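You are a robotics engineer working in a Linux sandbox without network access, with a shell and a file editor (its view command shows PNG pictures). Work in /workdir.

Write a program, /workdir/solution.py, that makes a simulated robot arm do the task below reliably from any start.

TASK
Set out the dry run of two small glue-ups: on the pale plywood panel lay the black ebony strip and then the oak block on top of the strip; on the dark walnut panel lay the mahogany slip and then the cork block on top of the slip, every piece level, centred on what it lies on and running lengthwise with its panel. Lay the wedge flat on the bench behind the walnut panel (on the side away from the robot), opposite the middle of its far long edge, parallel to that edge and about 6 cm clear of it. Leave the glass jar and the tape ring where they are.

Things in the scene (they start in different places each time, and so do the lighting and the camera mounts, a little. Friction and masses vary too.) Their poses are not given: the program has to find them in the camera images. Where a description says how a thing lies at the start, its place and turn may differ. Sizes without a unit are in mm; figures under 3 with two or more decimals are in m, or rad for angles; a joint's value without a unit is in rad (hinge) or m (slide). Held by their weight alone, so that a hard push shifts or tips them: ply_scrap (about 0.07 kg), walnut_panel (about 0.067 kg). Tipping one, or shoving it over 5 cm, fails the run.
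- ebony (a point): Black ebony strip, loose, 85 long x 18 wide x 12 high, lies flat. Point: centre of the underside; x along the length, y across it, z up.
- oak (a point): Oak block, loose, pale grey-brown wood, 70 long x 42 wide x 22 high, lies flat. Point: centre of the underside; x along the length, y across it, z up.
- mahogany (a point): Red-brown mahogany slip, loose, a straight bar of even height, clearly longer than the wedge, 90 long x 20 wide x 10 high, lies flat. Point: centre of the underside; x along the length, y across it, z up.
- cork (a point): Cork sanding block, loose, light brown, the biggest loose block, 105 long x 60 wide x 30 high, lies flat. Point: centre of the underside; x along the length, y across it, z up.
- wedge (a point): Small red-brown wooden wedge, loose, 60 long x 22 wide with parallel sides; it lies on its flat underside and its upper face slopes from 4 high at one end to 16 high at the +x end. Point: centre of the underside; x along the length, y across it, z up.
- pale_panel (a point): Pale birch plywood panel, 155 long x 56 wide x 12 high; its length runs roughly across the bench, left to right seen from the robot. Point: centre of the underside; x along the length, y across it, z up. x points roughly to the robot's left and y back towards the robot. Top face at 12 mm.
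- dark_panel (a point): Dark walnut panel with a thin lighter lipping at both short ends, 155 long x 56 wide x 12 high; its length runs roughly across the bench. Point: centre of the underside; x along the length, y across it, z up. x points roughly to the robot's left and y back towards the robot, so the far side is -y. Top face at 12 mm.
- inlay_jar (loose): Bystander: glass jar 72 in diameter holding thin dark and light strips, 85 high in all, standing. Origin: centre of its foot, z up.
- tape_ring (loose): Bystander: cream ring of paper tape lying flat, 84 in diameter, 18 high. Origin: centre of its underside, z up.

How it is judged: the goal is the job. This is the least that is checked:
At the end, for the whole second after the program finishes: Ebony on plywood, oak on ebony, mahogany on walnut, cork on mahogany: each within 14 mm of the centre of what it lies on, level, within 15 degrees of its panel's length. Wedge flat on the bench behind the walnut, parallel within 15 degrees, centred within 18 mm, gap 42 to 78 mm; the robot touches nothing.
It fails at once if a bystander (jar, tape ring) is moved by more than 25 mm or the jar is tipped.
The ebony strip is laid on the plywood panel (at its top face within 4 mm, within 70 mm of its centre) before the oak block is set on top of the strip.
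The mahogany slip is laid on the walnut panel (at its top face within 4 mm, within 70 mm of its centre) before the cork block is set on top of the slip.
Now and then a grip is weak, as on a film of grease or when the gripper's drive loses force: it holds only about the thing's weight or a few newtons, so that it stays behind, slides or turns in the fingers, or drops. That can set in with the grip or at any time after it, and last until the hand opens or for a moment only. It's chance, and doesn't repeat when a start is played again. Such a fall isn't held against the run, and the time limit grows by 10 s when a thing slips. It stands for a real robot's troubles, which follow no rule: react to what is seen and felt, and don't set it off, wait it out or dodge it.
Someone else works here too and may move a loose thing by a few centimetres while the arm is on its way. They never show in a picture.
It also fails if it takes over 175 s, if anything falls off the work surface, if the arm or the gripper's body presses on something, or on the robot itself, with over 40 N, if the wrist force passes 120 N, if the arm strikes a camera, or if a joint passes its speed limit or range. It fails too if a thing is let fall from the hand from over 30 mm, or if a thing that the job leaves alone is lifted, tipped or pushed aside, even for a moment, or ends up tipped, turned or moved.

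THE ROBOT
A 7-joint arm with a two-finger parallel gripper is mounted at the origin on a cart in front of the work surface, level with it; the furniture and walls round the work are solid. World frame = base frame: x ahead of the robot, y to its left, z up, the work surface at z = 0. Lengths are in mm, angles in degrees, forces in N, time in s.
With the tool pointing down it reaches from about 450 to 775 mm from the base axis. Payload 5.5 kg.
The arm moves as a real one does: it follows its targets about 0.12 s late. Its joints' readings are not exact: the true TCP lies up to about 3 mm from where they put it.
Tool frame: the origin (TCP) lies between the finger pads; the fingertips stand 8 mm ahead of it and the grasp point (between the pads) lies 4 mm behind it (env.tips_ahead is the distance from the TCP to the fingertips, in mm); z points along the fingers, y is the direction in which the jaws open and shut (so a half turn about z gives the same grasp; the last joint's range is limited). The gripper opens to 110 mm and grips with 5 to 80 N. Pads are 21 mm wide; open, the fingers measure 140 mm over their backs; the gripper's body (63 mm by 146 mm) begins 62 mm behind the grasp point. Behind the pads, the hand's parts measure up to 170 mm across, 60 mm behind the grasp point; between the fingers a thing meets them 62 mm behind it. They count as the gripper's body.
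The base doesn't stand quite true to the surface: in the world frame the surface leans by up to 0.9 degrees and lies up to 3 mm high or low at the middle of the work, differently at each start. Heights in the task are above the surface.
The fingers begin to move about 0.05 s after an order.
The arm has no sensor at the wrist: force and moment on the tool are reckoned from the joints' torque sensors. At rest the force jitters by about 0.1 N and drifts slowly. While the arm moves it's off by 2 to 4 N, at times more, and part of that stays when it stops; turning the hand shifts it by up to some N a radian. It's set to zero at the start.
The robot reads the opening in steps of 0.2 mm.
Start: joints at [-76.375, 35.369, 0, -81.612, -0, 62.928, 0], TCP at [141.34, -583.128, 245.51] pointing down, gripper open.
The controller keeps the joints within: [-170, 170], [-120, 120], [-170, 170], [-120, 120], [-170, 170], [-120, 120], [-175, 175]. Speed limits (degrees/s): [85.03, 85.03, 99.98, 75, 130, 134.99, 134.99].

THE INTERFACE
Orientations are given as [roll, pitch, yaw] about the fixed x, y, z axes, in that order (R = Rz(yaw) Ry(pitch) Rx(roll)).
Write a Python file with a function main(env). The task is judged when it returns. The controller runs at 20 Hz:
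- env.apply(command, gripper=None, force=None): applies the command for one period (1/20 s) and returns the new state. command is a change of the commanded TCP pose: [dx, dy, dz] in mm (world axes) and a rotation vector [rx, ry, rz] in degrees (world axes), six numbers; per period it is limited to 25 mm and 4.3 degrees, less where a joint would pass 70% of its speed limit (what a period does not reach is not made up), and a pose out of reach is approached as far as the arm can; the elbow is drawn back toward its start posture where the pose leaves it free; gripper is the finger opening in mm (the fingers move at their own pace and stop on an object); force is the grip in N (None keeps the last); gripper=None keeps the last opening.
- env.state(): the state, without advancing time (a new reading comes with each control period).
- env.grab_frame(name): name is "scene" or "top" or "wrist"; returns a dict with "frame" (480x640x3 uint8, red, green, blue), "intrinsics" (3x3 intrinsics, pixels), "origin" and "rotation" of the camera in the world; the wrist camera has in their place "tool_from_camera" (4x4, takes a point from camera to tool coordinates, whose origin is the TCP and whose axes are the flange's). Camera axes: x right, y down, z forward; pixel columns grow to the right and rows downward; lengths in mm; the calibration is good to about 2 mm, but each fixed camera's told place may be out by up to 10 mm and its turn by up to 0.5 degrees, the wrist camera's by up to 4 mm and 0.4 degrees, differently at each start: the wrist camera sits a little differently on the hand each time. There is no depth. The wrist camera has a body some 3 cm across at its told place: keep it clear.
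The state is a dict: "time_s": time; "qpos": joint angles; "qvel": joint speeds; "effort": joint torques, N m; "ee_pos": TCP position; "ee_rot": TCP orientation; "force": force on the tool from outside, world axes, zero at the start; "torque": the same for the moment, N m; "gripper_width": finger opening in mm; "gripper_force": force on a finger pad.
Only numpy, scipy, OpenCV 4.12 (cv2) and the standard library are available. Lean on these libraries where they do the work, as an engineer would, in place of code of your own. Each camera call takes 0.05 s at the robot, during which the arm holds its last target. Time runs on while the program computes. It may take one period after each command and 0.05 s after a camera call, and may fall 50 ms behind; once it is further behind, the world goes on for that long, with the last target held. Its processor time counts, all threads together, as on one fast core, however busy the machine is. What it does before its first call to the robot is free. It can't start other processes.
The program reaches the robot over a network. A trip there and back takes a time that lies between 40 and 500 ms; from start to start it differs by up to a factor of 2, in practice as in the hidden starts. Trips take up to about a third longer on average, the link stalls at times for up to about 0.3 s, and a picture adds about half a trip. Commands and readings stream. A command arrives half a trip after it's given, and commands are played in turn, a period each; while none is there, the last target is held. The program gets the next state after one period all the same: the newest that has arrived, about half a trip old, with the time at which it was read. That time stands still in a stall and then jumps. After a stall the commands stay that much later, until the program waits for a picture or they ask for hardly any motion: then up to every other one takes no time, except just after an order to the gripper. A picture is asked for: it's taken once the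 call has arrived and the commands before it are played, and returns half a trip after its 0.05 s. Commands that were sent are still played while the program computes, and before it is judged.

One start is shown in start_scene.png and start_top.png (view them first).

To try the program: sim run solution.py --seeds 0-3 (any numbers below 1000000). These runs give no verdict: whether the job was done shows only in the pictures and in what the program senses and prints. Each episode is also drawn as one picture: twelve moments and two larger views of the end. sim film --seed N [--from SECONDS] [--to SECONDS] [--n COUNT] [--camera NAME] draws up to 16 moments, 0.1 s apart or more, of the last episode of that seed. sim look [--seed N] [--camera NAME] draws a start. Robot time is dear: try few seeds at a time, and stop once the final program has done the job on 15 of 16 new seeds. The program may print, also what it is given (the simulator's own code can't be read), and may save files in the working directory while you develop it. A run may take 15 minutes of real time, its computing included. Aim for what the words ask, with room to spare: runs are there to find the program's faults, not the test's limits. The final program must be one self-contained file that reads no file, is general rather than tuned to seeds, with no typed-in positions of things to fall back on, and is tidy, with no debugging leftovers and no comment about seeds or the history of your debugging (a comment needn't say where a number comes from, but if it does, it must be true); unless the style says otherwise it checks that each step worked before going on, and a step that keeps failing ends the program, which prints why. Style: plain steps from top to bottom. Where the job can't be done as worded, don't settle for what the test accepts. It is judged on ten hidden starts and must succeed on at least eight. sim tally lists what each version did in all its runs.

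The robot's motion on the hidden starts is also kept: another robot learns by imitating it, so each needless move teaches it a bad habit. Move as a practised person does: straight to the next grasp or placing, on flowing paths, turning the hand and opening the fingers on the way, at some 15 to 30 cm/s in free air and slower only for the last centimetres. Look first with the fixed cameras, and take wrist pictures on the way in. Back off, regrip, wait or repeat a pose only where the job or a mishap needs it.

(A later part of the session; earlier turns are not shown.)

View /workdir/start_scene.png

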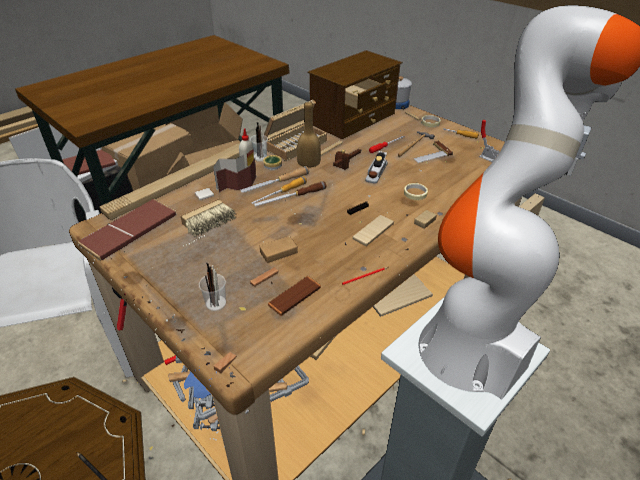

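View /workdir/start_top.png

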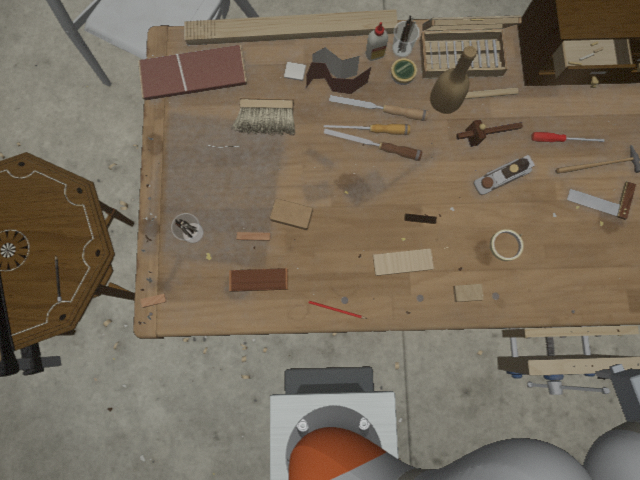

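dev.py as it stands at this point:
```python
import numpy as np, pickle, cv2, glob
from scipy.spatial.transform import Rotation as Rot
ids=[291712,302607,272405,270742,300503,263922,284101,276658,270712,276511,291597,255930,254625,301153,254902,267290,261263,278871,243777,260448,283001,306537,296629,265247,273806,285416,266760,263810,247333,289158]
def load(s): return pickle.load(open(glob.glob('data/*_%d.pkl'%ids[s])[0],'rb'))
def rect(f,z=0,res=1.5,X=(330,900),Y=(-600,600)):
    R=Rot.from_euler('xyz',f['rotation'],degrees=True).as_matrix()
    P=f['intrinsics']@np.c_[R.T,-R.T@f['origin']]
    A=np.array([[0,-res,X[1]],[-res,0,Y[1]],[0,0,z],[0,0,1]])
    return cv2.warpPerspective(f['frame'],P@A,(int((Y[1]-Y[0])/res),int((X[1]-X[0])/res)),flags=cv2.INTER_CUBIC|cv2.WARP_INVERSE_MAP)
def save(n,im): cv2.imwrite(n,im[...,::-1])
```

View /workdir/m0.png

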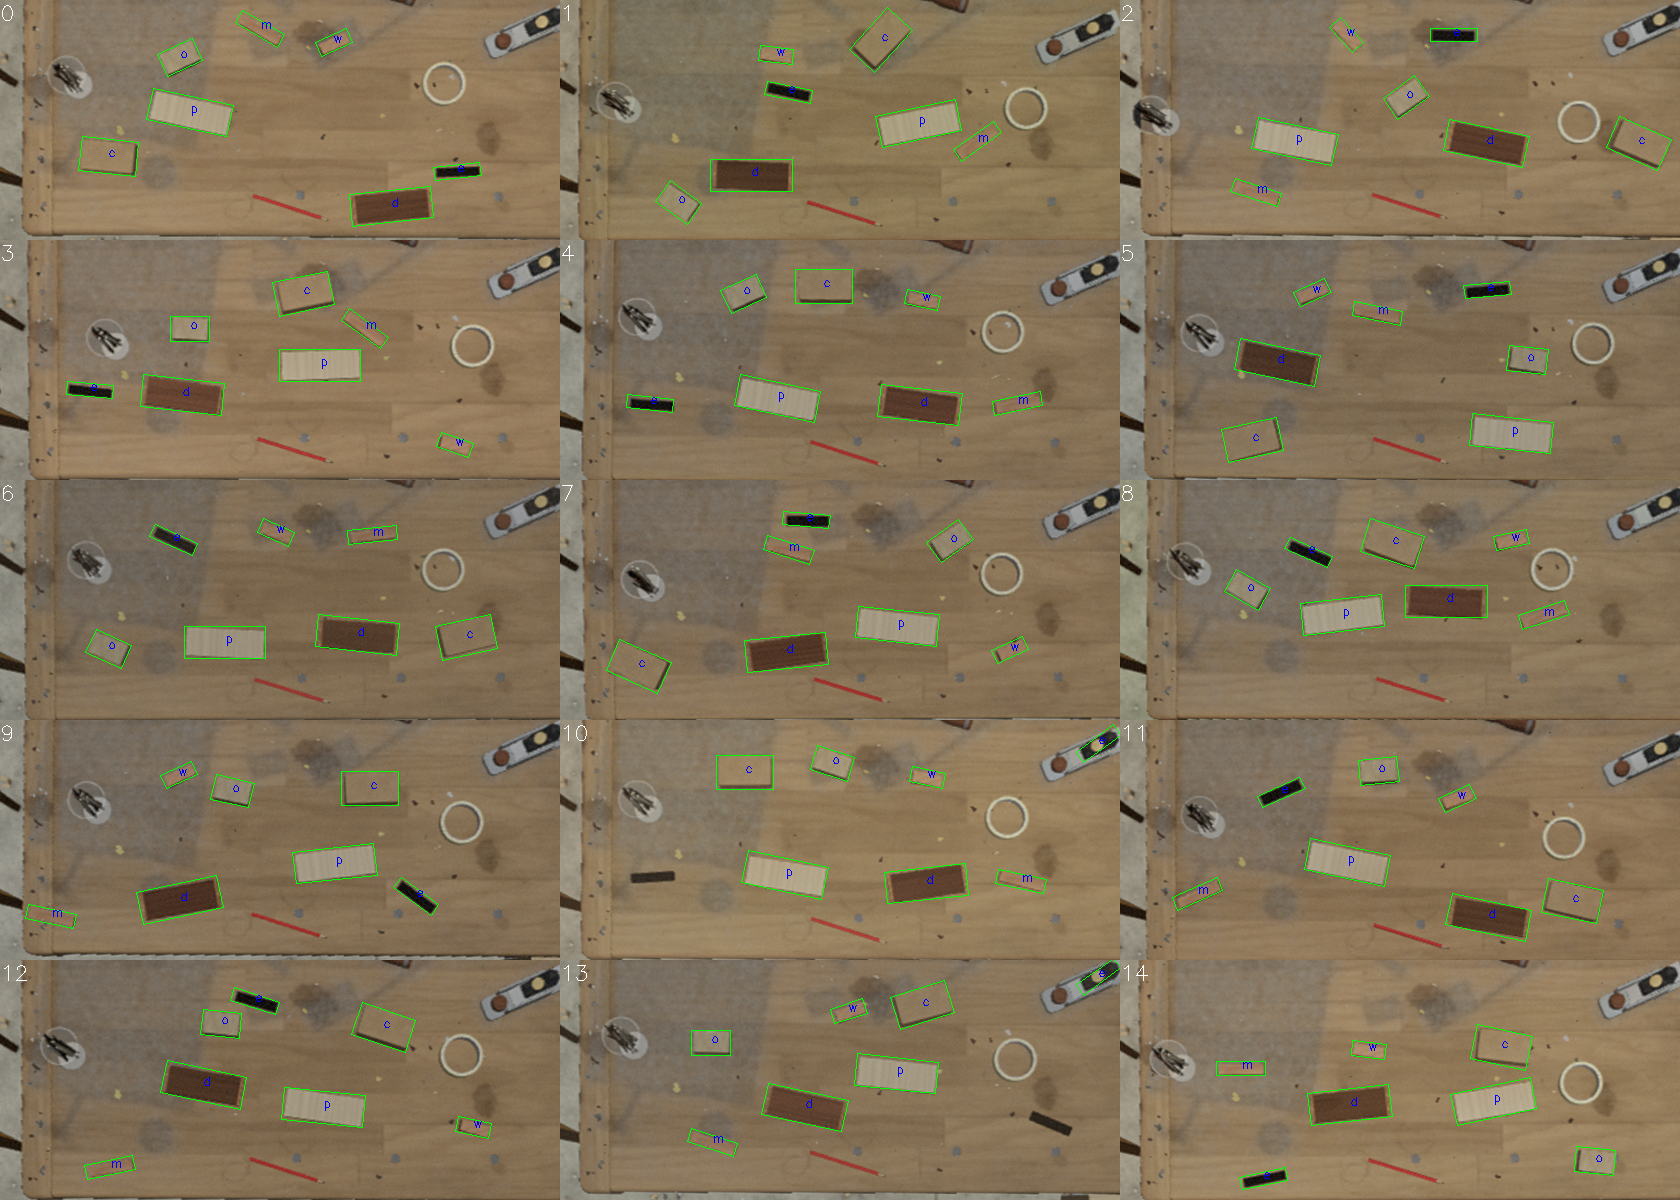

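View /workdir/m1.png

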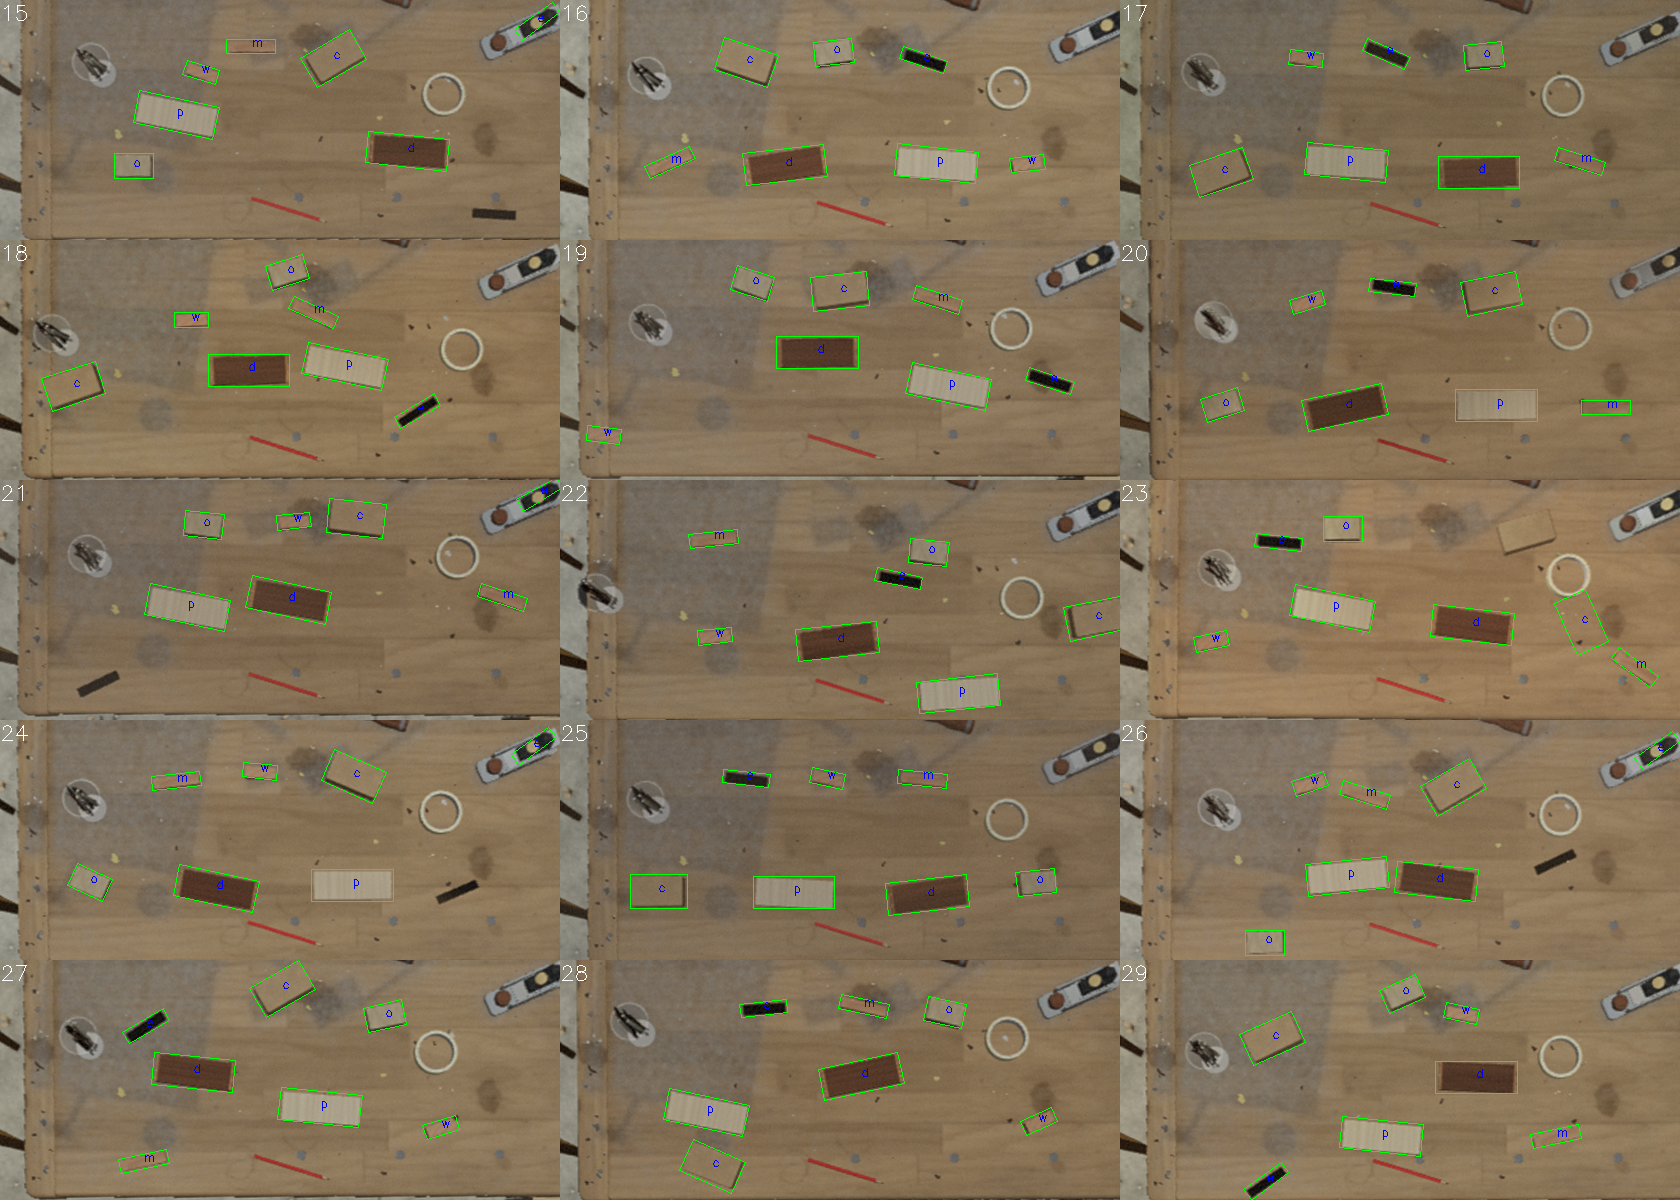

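```bash
cd /workdir; cat > ex1.py <<'E'
import numpy as np, pickle
from scipy.spatial.transform import Rotation as Rot
ids=[291712,302607,272405,270742,300503,263922,284101,276658,270712,276511,291597,255930]
def main(env):
    poses=pickle.load(open('poses.pkl','rb'))
    f=env.grab_frame('top'); seed=ids.index(int(f['origin'][0]*1000))
    s=env.state(); cur=np.r_[s['ee_pos'],s['ee_rot'][2]]
    tilt=(Rot.from_euler('xyz',[180,0,cur[3]],degrees=True)*Rot.from_euler('xyz',s['ee_rot'],degrees=True).inv()).as_rotvec(degrees=True)
    env.apply(np.r_[0,0,0,tilt])
    log=[];pics=[]
    def step(p,g=None):
        nonlocal cur
        d=p-cur;cur=p.copy();s=env.apply([*d[:3],0,0,d[3]],gripper=g);log.append((cur.copy(),s));return s
    def go(p,g=None,v=170):
        p=np.array(p,float);a=cur.copy()
        pol=lambda q:np.array([np.hypot(*q[:2]),np.arctan2(q[1],q[0]),q[2],q[3]])
        A,B=pol(a),pol(p)
        n=int(20*max(np.linalg.norm(p[:3]-a[:3])/v,abs(A[0]-B[0])/100,abs(p[3]-a[3]-np.degrees(B[1]-A[1]))/50,.5))
        for k in range(1,n+1):
            q=A+(B-A)*(1-np.cos(np.pi*k/n))/2
            step(np.array([q[0]*np.cos(q[1]),q[0]*np.sin(q[1]),q[2],q[3]]),g)
    def pic(tag):
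        f=env.grab_frame('wrist');s=env.state();pics.append((tag,f,s,cur.copy()))
    pic('start')
    names=sorted(['pale','dark','ebony','mahogany','wedge','oak','cork'],key=lambda n:poses[seed,n][1])
    H=dict(pale=12,dark=12,ebony=12,mahogany=10,wedge=10,oak=22,cork=30)
    for n in names:
        x,y,a=poses[seed,n];a=np.degrees(a)
        go([x,y,80,a],70);pic(n);pic(n+'2')
        if n in('oak','cork','pale','mahogany'):
            go([x,y,H[n]+8+14,a],0,100)
            for k in range(8): s=step(cur)
            pic(n+'low')
            f0=s['force'][2];r=[]
            for k in range(100):
                s=step(cur-[0,0,.3,0]);r.append((cur[2],s['ee_pos'][2],s['force'][2]-f0))
                if s['force'][2]-f0>5:break
            for k in range(8):
                s=step(cur);r.append((cur[2],s['ee_pos'][2],s['force'][2]-f0))
            print(n,np.round(r[-14:],1).tolist())
            go([x,y,80,a],None,100)
    pickle.dump((log,pics),open('data/ex1_%d.pkl'%seed,'wb'))
E
sim run ex1.py --seeds 4-5; python3 -c "
from dev import *
np.set_printoptions(precision=2,suppress=True,linewidth=200)
log,pics=pickle.load(open('data/ex1_4.pkl','rb'))
for t,f,s,c in pics: print(t,s['time_s'],c,s['ee_pos']-c[:3],s['ee_rot'],s['qpos'],s['gripper_width'])
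for c,s in log[:130:3]: print(s['time_s'],c,s['ee_pos'],s['force'],s['gripper_width'])
ims=[f['frame'] for t,f,s,c in pics if t[-1]!='2']
save('m0.png',np.vstack([np.hstack(ims[3*i:3*i+3]) for i in range(4)]))
"
```

```text
seed 4: ran (36.79 s)
  peaks (forces smoothed over 0.04 s; joint_speed as a share of its limit): {'wrist_N': 98.12, 'joint_speed': 0.43}
  printed:
    mahogany [[23.6, 25.3, 2.3], [23.3, 25.0, 2.3], [23.0, 24.7, 2.7], [22.7, 24.4, 2.7], [22.4, 24.0, 2.4], [22.1, 23.8, 5.9], [22.1, 23.7, 19.7], [22.1, 23.6, 29.1], [22.1, 23.5, 39.5], [22.1, 23.5, 47.3], [22.1, 23.4, 52.5], [22.1, 23.4, 54.1], [22.1, 23.4, 54.6], [22.1, 23.4, 54.9]]
    cork [[40.6, 42.3, -0.6], [40.3, 41.9, -0.8], [40.0, 41.7, -0.7], [39.7, 41.3, -1.4], [39.4, 41.1, -1.0], [39.1, 40.9, 10.0], [39.1, 40.9, 17.0], [39.1, 40.8, 22.5], [39.1, 40.7, 29.1], [39.1, 40.7, 36.3], [39.1, 40.6, 39.1], [39.1, 40.6, 40.4], [39.1, 40.6, 40.7], [39.1, 40.6, 40.9]]
    pale [[23.8, 25.5, 0.6], [23.5, 25.2, 0.3], [23.2, 24.9, 0.2], [22.9, 24.6, 0.7], [22.6, 24.2, 0.5], [22.3, 24.1, 23.0], [22.3, 24.0, 38.6], [22.3, 23.9, 55.4], [22.3, 23.9, 72.0], [22.3, 23.8, 88.5], [22.3, 23.8, 98.4], [22.3, 23.8, 95.4], [22.3, 23.8, 96.1], [22.3, 23.8, 96.2]]
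    oak [[32.6, 34.3, 1.3], [32.3, 34.0, 1.0], [32.0, 33.7, 1.3], [31.7, 33.3, 0.8], [31.4, 33.1, 0.9], [31.1, 32.8, 5.1], [31.1, 32.7, 12.2], [31.1, 32.7, 18.3], [31.1, 32.6, 24.0], [31.1, 32.5, 30.2], [31.1, 32.5, 33.6], [31.1, 32.5, 34.3], [31.1, 32.5, 34.7], [31.1, 32.5, 34.7]]
seed 5: ran (35.67 s)
  peaks (forces smoothed over 0.04 s; joint_speed as a share of its limit): {'wrist_N': 106.8, 'joint_speed': 0.48}
  printed:
    oak [[26.9, 28.3, -0.5], [26.6, 28.1, -0.0], [26.3, 27.7, -0.2], [26.0, 27.4, -0.3], [25.7, 27.1, 0.5], [25.4, 27.0, 15.2], [25.4, 26.9, 24.1], [25.4, 26.9, 32.1], [25.4, 26.8, 41.7], [25.4, 26.7, 49.8], [25.4, 26.7, 51.5], [25.4, 26.7, 52.1], [25.4, 26.7, 52.3], [25.4, 26.7, 52.5]]
    pale [[16.9, 18.4, 0.6], [16.6, 18.1, 0.6], [16.3, 18.1, 0.6], [16.0, 18.1, 0.6], [15.7, 17.2, -0.2], [15.4, 17.1, 12.4], [15.4, 17.1, 17.2], [15.4, 17.0, 34.1], [15.4, 16.9, 51.7], [15.4, 16.8, 69.8], [15.4, 16.8, 85.4], [15.4, 16.7, 98.9], [15.4, 16.7, 103.0], [15.4, 16.7, 103.9]]
    mahogany [[18.8, 20.2, -1.3], [18.5, 20.0, -1.1], [18.2, 19.7, -0.9], [17.9, 19.3, -1.1], [17.6, 19.0, 0.3], [17.3, 18.9, 10.9], [17.3, 18.8, 18.3], [17.3, 18.7, 26.9], [17.3, 18.7, 35.0], [17.3, 18.6, 40.3], [17.3, 18.6, 41.8], [17.3, 18.6, 42.4], [17.3, 18.6, 42.9], [17.3, 18.6, 43.0]]
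    cork [[41.8, 43.2, 0.9], [41.5, 42.9, 0.9], [41.2, 42.7, 1.2], [40.9, 42.4, 0.8], [40.6, 42.0, 1.0], [40.3, 41.8, 9.7], [40.3, 41.7, 24.9], [40.3, 41.6, 38.3], [40.3, 41.4, 54.3], [40.3, 41.4, 64.1], [40.3, 41.3, 67.3], [40.3, 41.3, 68.7], [40.3, 41.3, 68.8], [40.3, 41.3, 68.9]]
seed 4 drawn, picture: /workdir/pics/film_32_4.png
seed 5 drawn, picture: /workdir/pics/film_32_5.png
2 run
start 0.575 [ 141.34 -583.12  245.5   103.62] [ 0.   -0.01  0.  ] [180.     0.02 103.62] [-76.38  35.41   0.   -81.54   0.    63.03   0.  ] 110.594
mahogany 3.3333 [ 452.5 -355.    80.   102. ] [-0.13 -0.16  0.1 ] [-180.     -0.    102.01] [-38.49  46.38   0.51 -90.95  -0.54  42.67  40.25] 69.938
mahogany2 3.6417 [ 452.5 -355.    80.   102. ] [ 0.   -0.01  0.01] [180.   0. 102.] [-38.46  46.39   0.5  -90.95  -0.54  42.65  40.28] 69.938
mahoganylow 4.8583 [ 452.5 -355.    32.   102. ] [-0.01 -0.    0.02] [-180.    0.  102.] [-38.35  51.38   0.33 -90.49  -0.42  38.13  40.19] 0.484
wedge 9.425 [ 660. -165.   80.   78.] [-0.21 -0.24 -0.01] [180.    -0.    78.05] [-11.63  57.44  -4.46 -67.93   4.6   54.8   85.26] 69.938
wedge2 9.7167 [ 660. -165.   80.   78.] [-0.01 -0.01  0.01] [-180.    0.   78.] [-11.62  57.45  -4.45 -67.89   4.59  54.82  85.34] 69.938
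dark 12.0333 [ 450. -160.   80.   84.] [ 0.18 -0.04  0.02] [-180.      0.     83.99] [ -18.79   38.11   -0.98 -108.77    1.1    33.14   75.52] 69.938
dark2 12.325 [ 450. -160.   80.   84.] [-0. -0.  0.] [-180.    0.   84.] [ -18.8    38.09   -0.97 -108.8     1.1    33.11   75.51] 69.938
cork 14.725 [687.5  32.5  80.   90. ] [-0.23 -0.25 -0.02] [180.  -0.  90.] [  2.64  58.31   0.09 -65.94  -0.09  55.75  92.73] 69.938
cork2 15.025 [687.5  32.5  80.   90. ] [-0.01 -0.    0.  ] [-180.    0.   90.] [  2.66  58.34   0.09 -65.88  -0.09  55.78  92.76] 69.938
corklow 16.25 [687.5  32.5  52.   90. ] [-0.01 -0.01  0.  ] [-180.    0.   90.] [  2.68  60.76   0.06 -65.68  -0.06  53.56  92.74] 0.484
pale 21.65 [462.5 125.   80.   78. ] [ 0.23 -0.04  0.02] [-180.      0.     78.02] [  16.91   38.25   -2.27 -108.5     2.56   33.3   114.97] 69.938
pale2 21.95 [462.5 125.   80.   78. ] [-0.   -0.01  0.  ] [180.   0.  78.] [  16.91   38.23   -2.26 -108.54    2.55   33.28  115.01] 69.938
palelow 23.1583 [462.5 125.   34.   78. ] [-0.01 -0.02  0.01] [-180.    0.   78.] [  16.39   43.91   -1.59 -108.09    2.35   28.03  115.17] 0.484
oak 28.5667 [672.5 192.5  80.  114. ] [-0.2  -0.05 -0.02] [180.     0.   113.96] [ 13.26  59.85   5.34 -62.98  -5.48  57.4   84.94] 69.938
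oak2 28.8583 [672.5 192.5  80.  114. ] [-0.01 -0.01  0.01] [-180.    0.  114.] [ 13.27  59.87   5.31 -62.93  -5.46  57.43  84.89] 69.938
oaklow 30.05 [672.5 192.5  44.  114. ] [-0.01  0.    0.01] [-180.    0.  114.] [ 14.15  62.91   3.6  -62.62  -3.94  54.59  84.07] 0.484
ebony 35.1167 [452.5 380.   80.   84. ] [ 0.29 -0.12  0.01] [-180.      0.     84.06] [ 43.25  47.99  -4.82 -87.79   5.12  44.44 132.3 ] 69.938
ebony2 35.4083 [452.5 380.   80.   84. ] [-0.01 -0.    0.01] [-180.    0.   84.] [ 43.28  47.97  -4.81 -87.82   5.11  44.42 132.4 ] 69.938
0.625 [ 141.73 -583.    245.33  103.62] [ 141.34 -583.13  245.51] [ 0.1   0.27 -0.26] 110.594
0.775 [ 147.6  -581.15  242.8   103.6 ] [ 141.35 -583.12  245.5 ] [-0.01  0.29 -0.36] 110.594
0.925 [ 160.21 -576.95  237.31  103.54] [ 142.77 -582.71  244.9 ] [0.61 0.59 0.1 ] 77.44
1.075 [ 178.93 -570.12  229.07  103.46] [ 149.35 -580.62  242.03] [0.83 0.63 0.6 ] 70.422
1.2333 [ 202.78 -560.37  218.39  103.36] [ 163.63 -575.79  235.8 ] [ 0.7   0.39 -0.38] 69.938
1.3833 [ 230.55 -547.45  205.65  103.23] [ 183.27 -568.48  227.12] [1.2  0.4  0.77] 69.938
1.525 [ 260.83 -531.29  191.33  103.09] [ 206.39 -558.86  216.74] [-0.73  0.18  0.44] 69.938
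1.675 [ 292.12 -512.1   175.96  102.94] [ 234.46 -545.56  203.83] [0.85 1.11 0.36] 69.938
1.825 [ 322.95 -490.38  160.1   102.79] [ 264.86 -529.06  189.39] [ 0.39  0.2  -0.99] 69.938
1.975 [ 352.04 -466.97  144.34  102.63] [ 296.08 -509.56  173.97] [ 1.52  0.66 -0.7 ] 69.938
2.125 [ 378.32 -442.98  129.26  102.48] [ 326.67 -487.64  158.14] [ 0.91  0.14 -0.22] 69.938
2.2667 [ 401.02 -419.66  115.41  102.35] [ 353.84 -465.51  143.34] [-0.13 -0.18 -0.52] 69.938
2.425 [ 419.71 -398.33  103.31  102.23] [ 381.19 -440.24  127.58] [1.65 0.74 0.78] 69.938
2.575 [ 434.17 -380.26   93.4   102.13] [ 403.36 -417.14  113.96] [1.5  1.56 0.36] 69.938
2.725 [ 444.4  -366.51   86.05  102.06] [ 421.48 -396.21  102.14] [-0.48  1.75  0.39] 69.938
2.875 [ 450.49 -357.92   81.53  102.01] [ 435.38 -378.66   92.56] [1.29 1.19 0.21] 69.938
3.025 [ 452.5 -355.    80.   102. ] [ 445.07 -365.56   85.57] [-0.19 -0.1   1.59] 69.938
3.7833 [ 452.5  -355.     70.11  102.  ] [ 452.5 -355.    80. ] [2.42 0.5  0.98] 69.938
3.95 [ 452.5  -355.     48.58  102.  ] [ 452.6  -355.08   78.28] [1.22 0.69 2.77] 47.190000000000005
3.9667 [ 452.5  -355.     33.17  102.  ] [ 452.61 -355.1    77.48] [1.7  0.71 2.65] 40.897999999999996
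4.2417 [ 452.5 -355.    32.   102. ] [ 452.37 -354.89   56.66] [ 1.9  -0.14  0.19] 0.484
4.3917 [ 452.5 -355.    32.   102. ] [ 452.72 -355.19   51.14] [1.19 1.08 1.59] 0.484
4.5417 [ 452.5 -355.    32.   102. ] [ 452.44 -354.94   36.31] [ 1.43  1.52 -1.57] 0.484
5.0083 [ 452.5 -355.    31.1  102. ] [ 452.5  -355.     32.01] [1.3  1.48 0.64] 0.484
5.1667 [ 452.5 -355.    30.2  102. ] [ 452.51 -355.02   31.73] [1.53 1.41 0.24] 0.484
5.3083 [ 452.5 -355.    29.3  102. ] [ 452.51 -355.     30.98] [1.73 0.86 1.  ] 0.484
5.4667 [ 452.5 -355.    28.4  102. ] [ 452.5  -355.     30.04] [1.66 1.64 1.23] 0.484
5.6083 [ 452.5 -355.    27.5  102. ] [ 452.5  -355.01   29.2 ] [1.4  1.54 0.68] 0.484
5.7583 [ 452.5 -355.    26.6  102. ] [ 452.5 -355.    28.3] [1.09 1.82 0.35] 0.484
5.9083 [ 452.5 -355.    25.7  102. ] [ 452.5  -355.     27.39] [0.92 1.63 0.77] 0.484
6.0583 [ 452.5 -355.    24.8  102. ] [ 452.5  -355.     26.49] [ 1.35  1.55 -0.04] 0.484
6.2083 [ 452.5 -355.    23.9  102. ] [ 452.49 -355.     25.59] [ 1.78  1.07 -0.01] 0.484
6.3583 [ 452.5 -355.    23.   102. ] [ 452.5  -355.     24.69] [ 1.13 -0.16  1.16] 0.484
6.5083 [ 452.5 -355.    22.1  102. ] [ 452.5  -355.     23.79] [0.81 0.17 4.32] 0.484
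6.6667 [ 452.5 -355.    22.1  102. ] [ 452.81 -355.18   23.53] [-4.04  4.96 37.95] 0.484
6.8083 [ 452.5 -355.    22.1  102. ] [ 453.08 -355.32   23.41] [-5.77  6.97 52.54] 0.484
6.9583 [ 452.5  -355.     23.27  102.  ] [ 453.11 -355.35   23.41] [-6.05  7.19 53.52] 0.484
7.1083 [ 452.5  -355.     39.02  102.  ] [ 453.1  -355.35   23.4 ] [-6.08  7.05 53.54] 0.484
7.2583 [ 452.5  -355.     63.08  102.  ] [ 452.51 -354.98   25.88] [ 1.85  0.41 -1.06] 0.484
7.4167 [ 452.5  -355.     78.83  102.  ] [ 452.44 -354.95   43.85] [ 0.26  0.67 -1.64] 0.484
7.5583 [ 454.59 -353.86   80.    101.78] [ 452.6  -355.08   65.14] [0.59 1.47 0.92] 0.484
7.7083 [ 465.35 -347.83   80.    100.67] [ 452.74 -355.12   78.11] [1.42 0.41 0.45] 3.388
7.8583 [ 484.27 -336.44   80.     98.68] [ 456.16 -353.11   79.91] [ 1.46  1.05 -0.54] 55.418
8.0083 [ 509.51 -319.56   80.     96.  ] [ 467.93 -346.42   80.  ] [0.67 0.94 0.07] 69.45400000000001
```

View /workdir/m0.png

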